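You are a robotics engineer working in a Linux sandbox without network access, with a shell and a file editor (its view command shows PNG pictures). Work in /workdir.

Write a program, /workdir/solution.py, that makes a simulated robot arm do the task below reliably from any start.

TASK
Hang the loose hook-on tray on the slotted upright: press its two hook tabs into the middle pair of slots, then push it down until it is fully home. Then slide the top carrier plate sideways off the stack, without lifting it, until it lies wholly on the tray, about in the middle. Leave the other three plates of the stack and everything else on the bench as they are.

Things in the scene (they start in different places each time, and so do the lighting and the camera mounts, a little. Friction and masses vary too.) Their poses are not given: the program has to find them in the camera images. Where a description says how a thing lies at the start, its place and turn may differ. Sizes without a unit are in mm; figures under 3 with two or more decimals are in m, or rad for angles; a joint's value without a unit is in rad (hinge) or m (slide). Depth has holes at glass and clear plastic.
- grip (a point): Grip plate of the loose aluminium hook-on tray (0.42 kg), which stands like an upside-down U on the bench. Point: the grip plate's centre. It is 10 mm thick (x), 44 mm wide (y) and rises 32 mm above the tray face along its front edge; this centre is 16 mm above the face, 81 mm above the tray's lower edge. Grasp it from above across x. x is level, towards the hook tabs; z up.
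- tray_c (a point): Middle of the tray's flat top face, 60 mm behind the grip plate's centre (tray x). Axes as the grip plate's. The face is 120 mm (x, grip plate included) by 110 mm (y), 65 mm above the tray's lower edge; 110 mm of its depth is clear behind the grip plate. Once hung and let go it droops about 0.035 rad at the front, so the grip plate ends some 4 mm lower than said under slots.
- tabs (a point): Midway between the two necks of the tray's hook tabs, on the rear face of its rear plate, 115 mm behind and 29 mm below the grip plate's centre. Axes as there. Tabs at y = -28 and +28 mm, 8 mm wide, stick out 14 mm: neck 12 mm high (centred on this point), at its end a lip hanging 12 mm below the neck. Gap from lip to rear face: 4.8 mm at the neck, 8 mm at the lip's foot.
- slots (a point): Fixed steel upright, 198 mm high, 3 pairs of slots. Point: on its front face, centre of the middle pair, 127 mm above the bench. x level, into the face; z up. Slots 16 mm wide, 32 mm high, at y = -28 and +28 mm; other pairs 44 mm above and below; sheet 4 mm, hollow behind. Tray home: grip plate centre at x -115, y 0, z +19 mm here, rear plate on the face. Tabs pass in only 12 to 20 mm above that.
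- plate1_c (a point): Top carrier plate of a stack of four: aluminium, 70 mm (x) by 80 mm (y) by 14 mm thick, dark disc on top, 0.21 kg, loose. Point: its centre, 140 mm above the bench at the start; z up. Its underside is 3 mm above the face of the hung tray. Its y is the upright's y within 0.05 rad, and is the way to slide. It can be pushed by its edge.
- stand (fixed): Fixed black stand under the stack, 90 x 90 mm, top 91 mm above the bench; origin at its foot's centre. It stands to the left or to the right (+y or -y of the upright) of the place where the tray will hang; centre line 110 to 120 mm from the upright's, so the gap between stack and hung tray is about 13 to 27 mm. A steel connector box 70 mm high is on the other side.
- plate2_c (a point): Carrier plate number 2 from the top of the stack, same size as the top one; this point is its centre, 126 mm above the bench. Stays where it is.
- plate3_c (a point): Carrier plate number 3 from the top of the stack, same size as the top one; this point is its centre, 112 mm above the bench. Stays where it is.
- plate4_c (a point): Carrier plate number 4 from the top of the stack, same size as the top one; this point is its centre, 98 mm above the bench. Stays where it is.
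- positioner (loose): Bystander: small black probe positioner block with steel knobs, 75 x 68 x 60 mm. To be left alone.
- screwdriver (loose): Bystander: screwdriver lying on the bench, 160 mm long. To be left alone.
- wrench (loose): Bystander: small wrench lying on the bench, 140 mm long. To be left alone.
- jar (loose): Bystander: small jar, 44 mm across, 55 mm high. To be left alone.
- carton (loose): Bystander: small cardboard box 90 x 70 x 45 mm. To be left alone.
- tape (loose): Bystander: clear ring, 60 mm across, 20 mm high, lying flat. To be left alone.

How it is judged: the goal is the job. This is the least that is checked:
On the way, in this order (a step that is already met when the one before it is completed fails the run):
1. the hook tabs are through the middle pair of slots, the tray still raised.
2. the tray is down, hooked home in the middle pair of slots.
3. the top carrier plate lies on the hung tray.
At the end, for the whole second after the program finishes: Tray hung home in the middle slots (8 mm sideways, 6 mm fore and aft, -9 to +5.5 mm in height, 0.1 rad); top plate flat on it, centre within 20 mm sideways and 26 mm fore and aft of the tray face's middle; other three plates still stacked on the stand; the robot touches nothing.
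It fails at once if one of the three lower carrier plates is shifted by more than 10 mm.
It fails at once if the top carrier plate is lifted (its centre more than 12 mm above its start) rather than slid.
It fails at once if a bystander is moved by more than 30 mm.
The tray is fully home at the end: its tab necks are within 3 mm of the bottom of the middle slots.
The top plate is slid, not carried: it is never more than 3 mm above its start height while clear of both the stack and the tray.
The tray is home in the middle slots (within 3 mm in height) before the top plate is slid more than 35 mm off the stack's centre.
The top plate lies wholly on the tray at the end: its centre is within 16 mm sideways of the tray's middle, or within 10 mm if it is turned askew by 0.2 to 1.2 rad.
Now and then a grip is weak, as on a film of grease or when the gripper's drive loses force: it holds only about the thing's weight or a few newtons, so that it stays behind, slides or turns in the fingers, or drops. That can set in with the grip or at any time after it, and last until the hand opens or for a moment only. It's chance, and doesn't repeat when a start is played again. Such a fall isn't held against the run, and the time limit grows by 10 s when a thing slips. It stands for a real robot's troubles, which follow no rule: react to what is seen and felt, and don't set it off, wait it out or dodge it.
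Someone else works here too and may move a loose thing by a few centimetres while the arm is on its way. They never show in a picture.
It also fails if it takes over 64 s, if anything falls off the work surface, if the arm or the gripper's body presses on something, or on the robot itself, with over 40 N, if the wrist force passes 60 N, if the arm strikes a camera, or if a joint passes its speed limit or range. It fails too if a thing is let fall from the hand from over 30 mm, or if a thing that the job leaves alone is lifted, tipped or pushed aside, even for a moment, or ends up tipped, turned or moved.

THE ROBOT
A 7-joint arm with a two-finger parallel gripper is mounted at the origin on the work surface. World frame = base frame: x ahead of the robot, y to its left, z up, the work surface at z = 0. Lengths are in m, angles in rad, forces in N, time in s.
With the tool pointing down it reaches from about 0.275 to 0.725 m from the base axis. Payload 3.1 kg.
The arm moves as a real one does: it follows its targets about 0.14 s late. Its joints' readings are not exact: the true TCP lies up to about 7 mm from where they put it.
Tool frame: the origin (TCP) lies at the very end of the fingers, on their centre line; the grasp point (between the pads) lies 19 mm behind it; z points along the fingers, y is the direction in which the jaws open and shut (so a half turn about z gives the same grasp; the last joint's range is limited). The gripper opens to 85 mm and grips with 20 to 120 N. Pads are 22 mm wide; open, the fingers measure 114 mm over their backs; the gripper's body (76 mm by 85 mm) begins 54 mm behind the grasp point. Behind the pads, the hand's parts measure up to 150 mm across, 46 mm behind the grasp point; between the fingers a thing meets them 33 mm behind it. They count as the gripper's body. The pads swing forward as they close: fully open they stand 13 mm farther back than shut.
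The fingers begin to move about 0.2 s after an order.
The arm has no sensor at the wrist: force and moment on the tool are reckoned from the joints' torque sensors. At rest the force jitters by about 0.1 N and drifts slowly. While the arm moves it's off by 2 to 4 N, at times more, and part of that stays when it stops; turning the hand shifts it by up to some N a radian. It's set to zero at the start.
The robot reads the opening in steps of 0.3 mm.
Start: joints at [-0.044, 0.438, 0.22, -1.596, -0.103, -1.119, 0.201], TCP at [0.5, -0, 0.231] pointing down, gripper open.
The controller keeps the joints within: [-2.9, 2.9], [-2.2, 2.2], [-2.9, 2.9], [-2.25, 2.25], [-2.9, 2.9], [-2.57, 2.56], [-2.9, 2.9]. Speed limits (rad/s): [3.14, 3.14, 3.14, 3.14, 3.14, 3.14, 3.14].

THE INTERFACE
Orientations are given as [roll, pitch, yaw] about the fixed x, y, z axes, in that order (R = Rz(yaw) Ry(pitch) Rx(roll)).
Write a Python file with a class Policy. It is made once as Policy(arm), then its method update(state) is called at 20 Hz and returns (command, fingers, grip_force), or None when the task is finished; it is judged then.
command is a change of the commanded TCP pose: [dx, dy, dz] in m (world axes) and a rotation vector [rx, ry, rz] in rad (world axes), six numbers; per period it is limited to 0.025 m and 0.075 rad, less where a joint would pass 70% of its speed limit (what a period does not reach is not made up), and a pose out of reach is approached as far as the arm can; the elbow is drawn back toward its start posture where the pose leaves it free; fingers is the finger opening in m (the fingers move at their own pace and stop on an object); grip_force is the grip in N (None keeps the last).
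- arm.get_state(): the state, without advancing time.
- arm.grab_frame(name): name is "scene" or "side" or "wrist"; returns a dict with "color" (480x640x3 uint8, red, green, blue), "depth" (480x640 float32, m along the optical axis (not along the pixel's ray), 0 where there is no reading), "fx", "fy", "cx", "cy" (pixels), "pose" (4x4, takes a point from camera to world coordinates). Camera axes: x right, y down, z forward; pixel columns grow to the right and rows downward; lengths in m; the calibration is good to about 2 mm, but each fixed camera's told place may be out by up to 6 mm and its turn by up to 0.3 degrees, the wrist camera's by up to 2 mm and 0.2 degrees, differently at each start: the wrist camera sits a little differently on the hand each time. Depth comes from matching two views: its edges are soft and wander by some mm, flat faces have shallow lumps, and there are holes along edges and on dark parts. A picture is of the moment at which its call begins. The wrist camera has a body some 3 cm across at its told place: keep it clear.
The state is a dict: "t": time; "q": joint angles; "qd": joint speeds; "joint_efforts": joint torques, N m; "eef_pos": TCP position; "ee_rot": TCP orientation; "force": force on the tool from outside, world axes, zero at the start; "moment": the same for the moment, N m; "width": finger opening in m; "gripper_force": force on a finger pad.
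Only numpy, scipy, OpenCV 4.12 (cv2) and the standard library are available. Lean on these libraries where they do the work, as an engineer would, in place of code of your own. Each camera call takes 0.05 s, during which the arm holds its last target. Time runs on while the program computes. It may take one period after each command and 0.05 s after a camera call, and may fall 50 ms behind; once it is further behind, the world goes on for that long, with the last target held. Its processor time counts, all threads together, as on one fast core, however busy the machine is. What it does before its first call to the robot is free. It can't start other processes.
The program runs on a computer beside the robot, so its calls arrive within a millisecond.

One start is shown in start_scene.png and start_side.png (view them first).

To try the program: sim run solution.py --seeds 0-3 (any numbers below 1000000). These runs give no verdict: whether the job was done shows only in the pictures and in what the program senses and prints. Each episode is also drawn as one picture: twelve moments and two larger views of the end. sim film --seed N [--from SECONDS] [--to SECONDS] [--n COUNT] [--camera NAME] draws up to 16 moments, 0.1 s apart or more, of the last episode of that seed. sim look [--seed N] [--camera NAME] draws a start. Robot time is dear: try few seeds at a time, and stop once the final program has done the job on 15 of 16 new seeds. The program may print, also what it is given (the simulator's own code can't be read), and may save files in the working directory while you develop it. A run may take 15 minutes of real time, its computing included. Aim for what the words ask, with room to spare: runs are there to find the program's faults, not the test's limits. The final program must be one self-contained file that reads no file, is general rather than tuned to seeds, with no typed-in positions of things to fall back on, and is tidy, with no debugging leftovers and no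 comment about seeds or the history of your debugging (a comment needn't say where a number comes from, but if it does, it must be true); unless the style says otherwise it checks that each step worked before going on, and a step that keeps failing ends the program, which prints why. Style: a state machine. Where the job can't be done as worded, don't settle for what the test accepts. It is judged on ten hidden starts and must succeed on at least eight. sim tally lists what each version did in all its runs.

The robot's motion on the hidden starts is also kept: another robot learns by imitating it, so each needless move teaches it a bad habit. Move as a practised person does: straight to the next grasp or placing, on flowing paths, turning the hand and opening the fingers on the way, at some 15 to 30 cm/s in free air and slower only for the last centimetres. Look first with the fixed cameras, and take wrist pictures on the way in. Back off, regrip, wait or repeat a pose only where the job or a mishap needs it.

View /workdir/start_scene.png

View /workdir/start_side.png

```bash
cd /workdir; ls -la; sim --help; sim run --help; sim look --help; sim film --help; nproc; python3 -c "import matplotlib; print('mpl')"; python3 --version
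```

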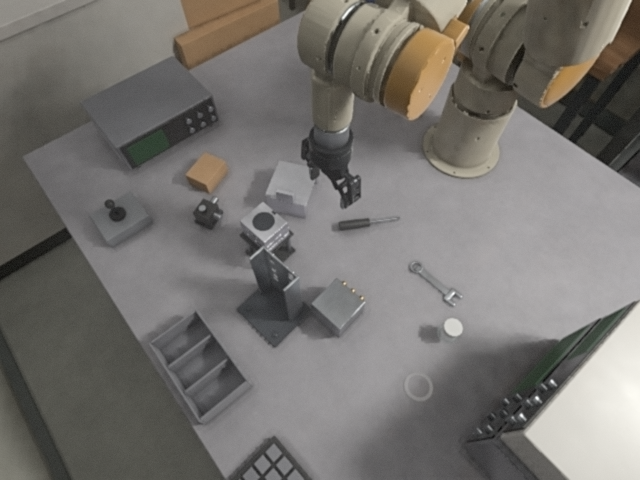

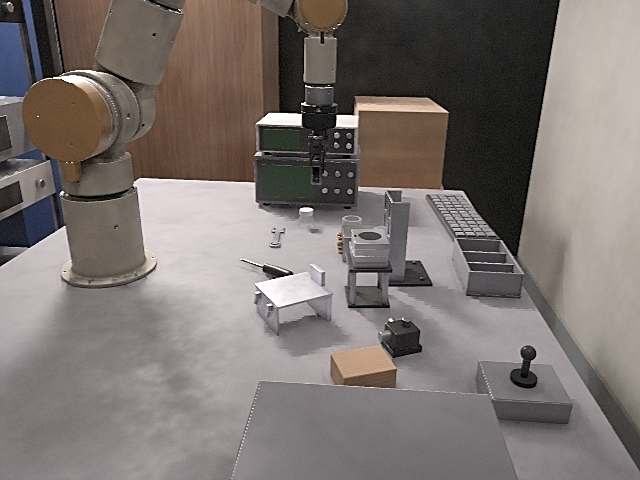

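```text
total 820
drwxr-xr-x  3 agent agent   4096 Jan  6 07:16 .
drwxr-xr-x 23 root  root    4096 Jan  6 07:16 ..
drwxr-xr-x  2 agent agent   4096 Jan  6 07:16 pics
-rw-r--r--  1 agent agent 382695 Jan  1  1970 start_scene.png
-rw-r--r--  1 agent agent 438766 Jan  1  1970 start_side.png
usage: sim [-h] {run,look,film,tally} ...

positional arguments:
  {run,look,film,tally}

options:
  -h, --help            show this help message and exit
usage: sim run [-h] [--seeds SEEDS] [--film] program

positional arguments:
  program

options:
  -h, --help     show this help message and exit
  --seeds SEEDS
  --film
usage: sim look [-h] [--seed SEED] [--camera CAMERA]

options:
  -h, --help       show this help message and exit
  --seed SEED
  --camera CAMERA
usage: sim film [-h] [--seed SEED] [--from START] [--to STOP] [--n N]
                [--camera CAMERA]

options:
  -h, --help       show this help message and exit
  --seed SEED
  --from START
  --to STOP
  --n N
  --camera CAMERA
4
Python 3.13.15
Traceback (most recent call last):
  File "<string>", line 1, in <module>
    import matplotlib; print('mpl')
    ^^^^^^^^^^^^^^^^^
ModuleNotFoundError: No module named 'matplotlib'
```

```bash
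cd /workdir; mkdir -p data; cat > cap.py <<'E'
import numpy as np, pickle, os, time
class Policy:
    def __init__(s, arm):
        s.arm=arm
    def update(s, st):
        d={n:s.arm.grab_frame(n) for n in ("scene","side","wrist")}
        d['st']=st
        k=0
        while os.path.exists(f'/workdir/data/s{k}.pkl'): k+=1
        pickle.dump(d,open(f'/workdir/data/s{k}.pkl','wb'))
        print(k,st)
        for n in ("scene","side","wrist"): print(n,d[n]['fx'],d[n]['cx'],np.round(d[n]['pose'],3).tolist())
        return None
E
time sim run cap.py --seeds 0-7; ls data pics; sim tally
```

```text
seed 0: ran (1.59 s, 0.14 s of it while the program computed)
  peaks (forces smoothed over 0.04 s; joint_speed as a share of its limit): {'wrist_N': 0.48, 'joint_speed': 0.0}
  printed:
    3 {'t': 0.0, 'q': array([-0.04358439,  0.44526185,  0.2206592 , -1.60171598, -0.10166675,
           -1.11938784,  0.20130415]), 'qd': array([-9.29164957e-03, -3.20894750e-03, -8.60895328e-03,  1.75211342e-03,
           -2.13934496e-03,  1.12220378e-03,  9.60561214e-05]), 'joint_efforts': array([-1.24595065e-02, -6.25526434e+01, -3.34121112e+00,  2.09273954e+01,
           -1.86137076e+00, -9.90398795e-02,  1.27535402e-02]), 'eef_pos': array([0.49597236, 0.0006525 , 0.22574736]), 'ee_rot': array([-3.14072466e+00,  1.35117777e-02,  9.56169879e-04]), 'force': array([0., 0., 0.]), 'moment': array([-0.00160873, -0.00104058, -0.00241978]), 'gripper_force': 0.0, 'width': 0.085316}
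    scene 415.7041177721691 313.4830360927201 [[-0.781, 0.546, -0.304, 0.819], [0.625, 0.688, -0.37, 0.348], [0.007, -0.479, -0.878, 0.931], [0.0, 0.0, 0.0, 1.0]]
    side 509.4304144518277 326.8599920758584 [[1.0, 0.019, -0.024, 0.576], [0.03, -0.353, 0.935, -1.084], [0.009, -0.935, -0.353, 0.51], [0.0, 0.0, 0.0, 1.0]]
    wrist 385.43136127342615 324.1467115378879 [[0.001, -0.958, -0.285, 0.567], [-1.0, -0.001, 0.001, -0.022], [-0.001, 0.285, -0.958, 0.367], [0.0, 0.0, 0.0, 1.0]]
seed 1: ran (1.52 s, 0.07 s of it while the program computed)
  peaks (forces smoothed over 0.04 s; joint_speed as a share of its limit): {'wrist_N': 0.48, 'joint_speed': 0.0}
  printed:
    2 {'t': 0.0, 'q': array([-0.04358125,  0.44526473,  0.22065481, -1.60171911, -0.10166586,
           -1.11937953,  0.20129794]), 'qd': array([-0.00918563, -0.00293969, -0.0072257 ,  0.00237933, -0.00204834,
            0.00057187,  0.00030377]), 'joint_efforts': array([-1.05965011e-02, -6.25387809e+01, -3.33454689e+00,  2.09438972e+01,
           -1.84902220e+00, -9.37156971e-02,  1.25364903e-02]), 'eef_pos': array([0.49597277, 0.00065259, 0.22574512]), 'ee_rot': array([-3.14072438e+00,  1.35098258e-02,  9.61437468e-04]), 'force': array([0., 0., 0.]), 'moment': array([ 0.00238786, -0.00546332,  0.00161638]), 'gripper_force': 0.0, 'width': 0.085316}
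    scene 415.7041177721691 313.4830360927201 [[-0.747, 0.584, -0.318, 0.822], [0.664, 0.659, -0.352, 0.326], [0.004, -0.474, -0.881, 0.893], [0.0, 0.0, 0.0, 1.0]]
    side 509.4304144518277 326.8599920758584 [[1.0, -0.018, -0.026, 0.575], [0.017, -0.368, 0.93, -1.07], [-0.026, -0.93, -0.367, 0.524], [0.0, 0.0, 0.0, 1.0]]
    wrist 385.43136127342615 324.1467115378879 [[0.001, -0.958, -0.285, 0.567], [-1.0, -0.001, 0.001, -0.022], [-0.001, 0.285, -0.958, 0.367], [0.0, 0.0, 0.0, 1.0]]
seed 2: ran (1.45 s)
  peaks (forces smoothed over 0.04 s; joint_speed as a share of its limit): {'wrist_N': 0.48, 'joint_speed': 0.0}
  printed:
    1 {'t': 0.0, 'q': array([-0.04357702,  0.44526484,  0.22065683, -1.60171628, -0.10166928,
           -1.11937701,  0.20130004]), 'qd': array([-8.11466588e-03, -2.65041496e-03, -7.57400705e-03,  1.22354798e-03,
           -2.13783730e-03,  2.01928584e-04,  7.96551357e-05]), 'joint_efforts': array([-1.27095918e-02, -6.25515051e+01, -3.35526554e+00,  2.09272442e+01,
           -1.85757297e+00, -9.80990494e-02, -2.24097674e-03]), 'eef_pos': array([0.4959756 , 0.00065497, 0.22574601]), 'ee_rot': array([-3.14072559e+00,  1.35040245e-02,  9.66634235e-04]), 'force': array([0., 0., 0.]), 'moment': array([ 0.00060138,  0.00313741, -0.00170875]), 'gripper_force': 0.0, 'width': 0.085316}
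    scene 415.7041177721691 313.4830360927201 [[-0.772, 0.556, -0.307, 0.838], [0.635, 0.667, -0.39, 0.354], [-0.012, -0.496, -0.868, 0.917], [0.0, 0.0, 0.0, 1.0]]
    side 509.4304144518277 326.8599920758584 [[1.0, 0.02, -0.014, 0.572], [0.021, -0.389, 0.921, -1.066], [0.013, -0.921, -0.39, 0.546], [0.0, 0.0, 0.0, 1.0]]
    wrist 385.43136127342615 324.1467115378879 [[0.001, -0.958, -0.285, 0.567], [-1.0, -0.001, 0.001, -0.021], [-0.001, 0.285, -0.958, 0.367], [0.0, 0.0, 0.0, 1.0]]
seed 3: ran (1.5 s, 0.05 s of it while the program computed)
  peaks (forces smoothed over 0.04 s; joint_speed as a share of its limit): {'wrist_N': 0.48, 'joint_speed': 0.0}
  printed:
    0 {'t': 0.0, 'q': array([-0.04358007,  0.44526427,  0.2206537 , -1.60171663, -0.10166163,
           -1.11938119,  0.20130103]), 'qd': array([-8.49311851e-03, -2.50732280e-03, -8.15157972e-03,  1.39235645e-03,
           -2.48909720e-03, -4.19608829e-04, -1.48935981e-05]), 'joint_efforts': array([ 1.36448861e-03, -6.25455854e+01, -3.34802807e+00,  2.09145842e+01,
           -1.85793337e+00, -9.00528896e-02,  1.54296594e-02]), 'eef_pos': array([0.49597294, 0.00065393, 0.22574584]), 'ee_rot': array([-3.14072117e+00,  1.35093391e-02,  9.56448910e-04]), 'force': array([0., 0., 0.]), 'moment': array([-0.00158923, -0.00220931, -0.00337842]), 'gripper_force': 0.0, 'width': 0.085316}
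    scene 415.7041177721691 313.4830360927201 [[-0.766, 0.564, -0.309, 0.838], [0.643, 0.668, -0.375, 0.338], [-0.005, -0.486, -0.874, 0.918], [0.0, 0.0, 0.0, 1.0]]
    side 509.4304144518277 326.8599920758584 [[1.0, 0.018, -0.019, 0.555], [0.024, -0.356, 0.934, -1.06], [0.01, -0.934, -0.356, 0.51], [0.0, 0.0, 0.0, 1.0]]
    wrist 385.43136127342615 324.1467115378879 [[0.001, -0.958, -0.285, 0.567], [-1.0, -0.001, 0.001, -0.021], [-0.001, 0.285, -0.958, 0.367], [0.0, 0.0, 0.0, 1.0]]
seed 4: ran (1.45 s)
  peaks (forces smoothed over 0.04 s; joint_speed as a share of its limit): {'wrist_N': 0.48, 'joint_speed': 0.0}
  printed:
    4 {'t': 0.0, 'q': array([-0.04358051,  0.44526486,  0.22065595, -1.60171411, -0.1016652 ,
           -1.1193814 ,  0.20129421]), 'qd': array([-8.77625003e-03, -3.23064004e-03, -8.34135249e-03,  1.92310531e-03,
           -2.21102832e-03, -1.23699423e-04, -1.67734304e-05]), 'joint_efforts': array([-7.73478251e-03, -6.25627241e+01, -3.35309388e+00,  2.09297864e+01,
           -1.86423961e+00, -7.98493119e-02, -5.59917268e-03]), 'eef_pos': array([0.49597463, 0.00065385, 0.22574642]), 'ee_rot': array([-3.14072286e+00,  1.35069689e-02,  9.66195572e-04]), 'force': array([0., 0., 0.]), 'moment': array([ 0.00627514, -0.00450707,  0.00673878]), 'gripper_force': 0.0, 'width': 0.085316}
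    scene 415.7041177721691 313.4830360927201 [[-0.742, 0.581, -0.334, 0.835], [0.67, 0.641, -0.374, 0.363], [-0.003, -0.501, -0.865, 0.918], [0.0, 0.0, 0.0, 1.0]]
    side 509.4304144518277 326.8599920758584 [[0.998, 0.026, -0.063, 0.591], [0.068, -0.365, 0.929, -1.097], [0.002, -0.931, -0.366, 0.538], [0.0, 0.0, 0.0, 1.0]]
    wrist 385.43136127342615 324.1467115378879 [[0.001, -0.958, -0.285, 0.567], [-1.0, -0.001, 0.001, -0.021], [-0.001, 0.285, -0.958, 0.367], [0.0, 0.0, 0.0, 1.0]]
seed 5: ran (1.51 s, 0.06 s of it while the program computed)
  peaks (forces smoothed over 0.04 s; joint_speed as a share of its limit): {'wrist_N': 0.48, 'joint_speed': 0.0}
  printed:
    5 {'t': 0.0, 'q': array([-0.04357983,  0.44526153,  0.22065513, -1.60172142, -0.10166461,
           -1.11938535,  0.20129326]), 'qd': array([-0.00892224, -0.00355136, -0.00778803,  0.00174081, -0.00216952,
           -0.00089289, -0.00043713]), 'joint_efforts': array([-1.95275634e-03, -6.25660911e+01, -3.34038866e+00,  2.09082033e+01,
           -1.86674114e+00, -1.01541786e-01,  1.84106288e-02]), 'eef_pos': array([0.49596992, 0.00065329, 0.22574597]), 'ee_rot': array([-3.14072474e+00,  1.35148204e-02,  9.67497937e-04]), 'force': array([0., 0., 0.]), 'moment': array([-0.00053032,  0.0014195 ,  0.00227548]), 'gripper_force': 0.0, 'width': 0.085316}
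    scene 415.7041177721691 313.4830360927201 [[-0.802, 0.52, -0.295, 0.825], [0.598, 0.707, -0.378, 0.335], [0.012, -0.479, -0.878, 0.917], [0.0, 0.0, 0.0, 1.0]]
    side 509.4304144518277 326.8599920758584 [[1.0, -0.017, -0.021, 0.558], [0.014, -0.352, 0.936, -1.073], [-0.023, -0.936, -0.351, 0.529], [0.0, 0.0, 0.0, 1.0]]
    wrist 385.43136127342615 324.1467115378879 [[0.001, -0.958, -0.285, 0.567], [-1.0, -0.001, 0.001, -0.021], [-0.001, 0.285, -0.958, 0.367], [0.0, 0.0, 0.0, 1.0]]
seed 6: ran (1.45 s)
  peaks (forces smoothed over 0.04 s; joint_speed as a share of its limit): {'wrist_N': 0.48, 'joint_speed': 0.0}
  printed:
    6 {'t': 0.0, 'q': array([-0.04358467,  0.44526102,  0.22065502, -1.60171798, -0.10167032,
           -1.11937756,  0.2012987 ]), 'qd': array([-8.51882913e-03, -3.28739803e-03, -8.23986512e-03,  1.97673353e-03,
           -2.34153118e-03, -1.67995214e-04,  5.18874496e-05]), 'joint_efforts': array([ 4.02131510e-03, -6.25394992e+01, -3.34061951e+00,  2.09298822e+01,
           -1.87286664e+00, -9.09933017e-02,  2.85794278e-03]), 'eef_pos': array([0.49597501, 0.00064978, 0.22574756]), 'ee_rot': array([-3.14072780e+00,  1.35022600e-02,  9.59285257e-04]), 'force': array([0., 0., 0.]), 'moment': array([0.00276071, 0.00100465, 0.00128043]), 'gripper_force': 0.0, 'width': 0.085316}
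    scene 415.7041177721691 313.4830360927201 [[-0.763, 0.57, -0.304, 0.821], [0.646, 0.673, -0.36, 0.342], [-0.0, -0.471, -0.882, 0.924], [0.0, 0.0, 0.0, 1.0]]
    side 509.4304144518277 326.8599920758584 [[0.998, 0.046, -0.039, 0.576], [0.053, -0.346, 0.937, -1.084], [0.03, -0.937, -0.347, 0.523], [0.0, 0.0, 0.0, 1.0]]
    wrist 385.43136127342615 324.1467115378879 [[0.001, -0.958, -0.285, 0.567], [-1.0, -0.001, 0.001, -0.021], [-0.001, 0.285, -0.958, 0.367], [0.0, 0.0, 0.0, 1.0]]
seed 7: ran (1.45 s)
  peaks (forces smoothed over 0.04 s; joint_speed as a share of its limit): {'wrist_N': 0.48, 'joint_speed': 0.0}
  printed:
    7 {'t': 0.0, 'q': array([-0.04358352,  0.44526497,  0.22065435, -1.60172263, -0.10166518,
           -1.11938433,  0.20129853]), 'qd': array([-0.00853381, -0.00284504, -0.00741352,  0.0013366 , -0.00222193,
            0.00030518, -0.00028828]), 'joint_efforts': array([ 1.59850280e-02, -6.25611175e+01, -3.36367504e+00,  2.09427105e+01,
           -1.86525886e+00, -1.13943511e-01,  1.37724068e-02]), 'eef_pos': array([0.49596917, 0.00065092, 0.22574398]), 'ee_rot': array([-3.14072548e+00,  1.35183615e-02,  9.58187612e-04]), 'force': array([0., 0., 0.]), 'moment': array([-0.00336992,  0.00225679,  0.00611378]), 'gripper_force': 0.0, 'width': 0.085316}
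    scene 415.7041177721691 313.4830360927201 [[-0.775, 0.556, -0.3, 0.813], [0.631, 0.674, -0.383, 0.33], [-0.011, -0.486, -0.874, 0.892], [0.0, 0.0, 0.0, 1.0]]
    side 509.4304144518277 326.8599920758584 [[0.999, -0.018, -0.029, 0.557], [0.02, -0.373, 0.928, -1.088], [-0.027, -0.928, -0.372, 0.53], [0.0, 0.0, 0.0, 1.0]]
    wrist 385.43136127342615 324.1467115378879 [[0.001, -0.958, -0.285, 0.567], [-1.0, -0.001, 0.001, -0.021], [-0.001, 0.285, -0.958, 0.367], [0.0, 0.0, 0.0, 1.0]]
8 run
data:
s0.pkl
s1.pkl
s2.pkl
s3.pkl
s4.pkl
s5.pkl
s6.pkl
s7.pkl

pics:
version 1, cap.py: 8 runs, on seeds 0-7; peak wrist force 0 N, highest fall 0 mm, largest shift of a thing to be left alone 0 mm
The program as it stands hasn't run.

real	0m32.330s
user	0m0.044s
sys	0m0.008s
```

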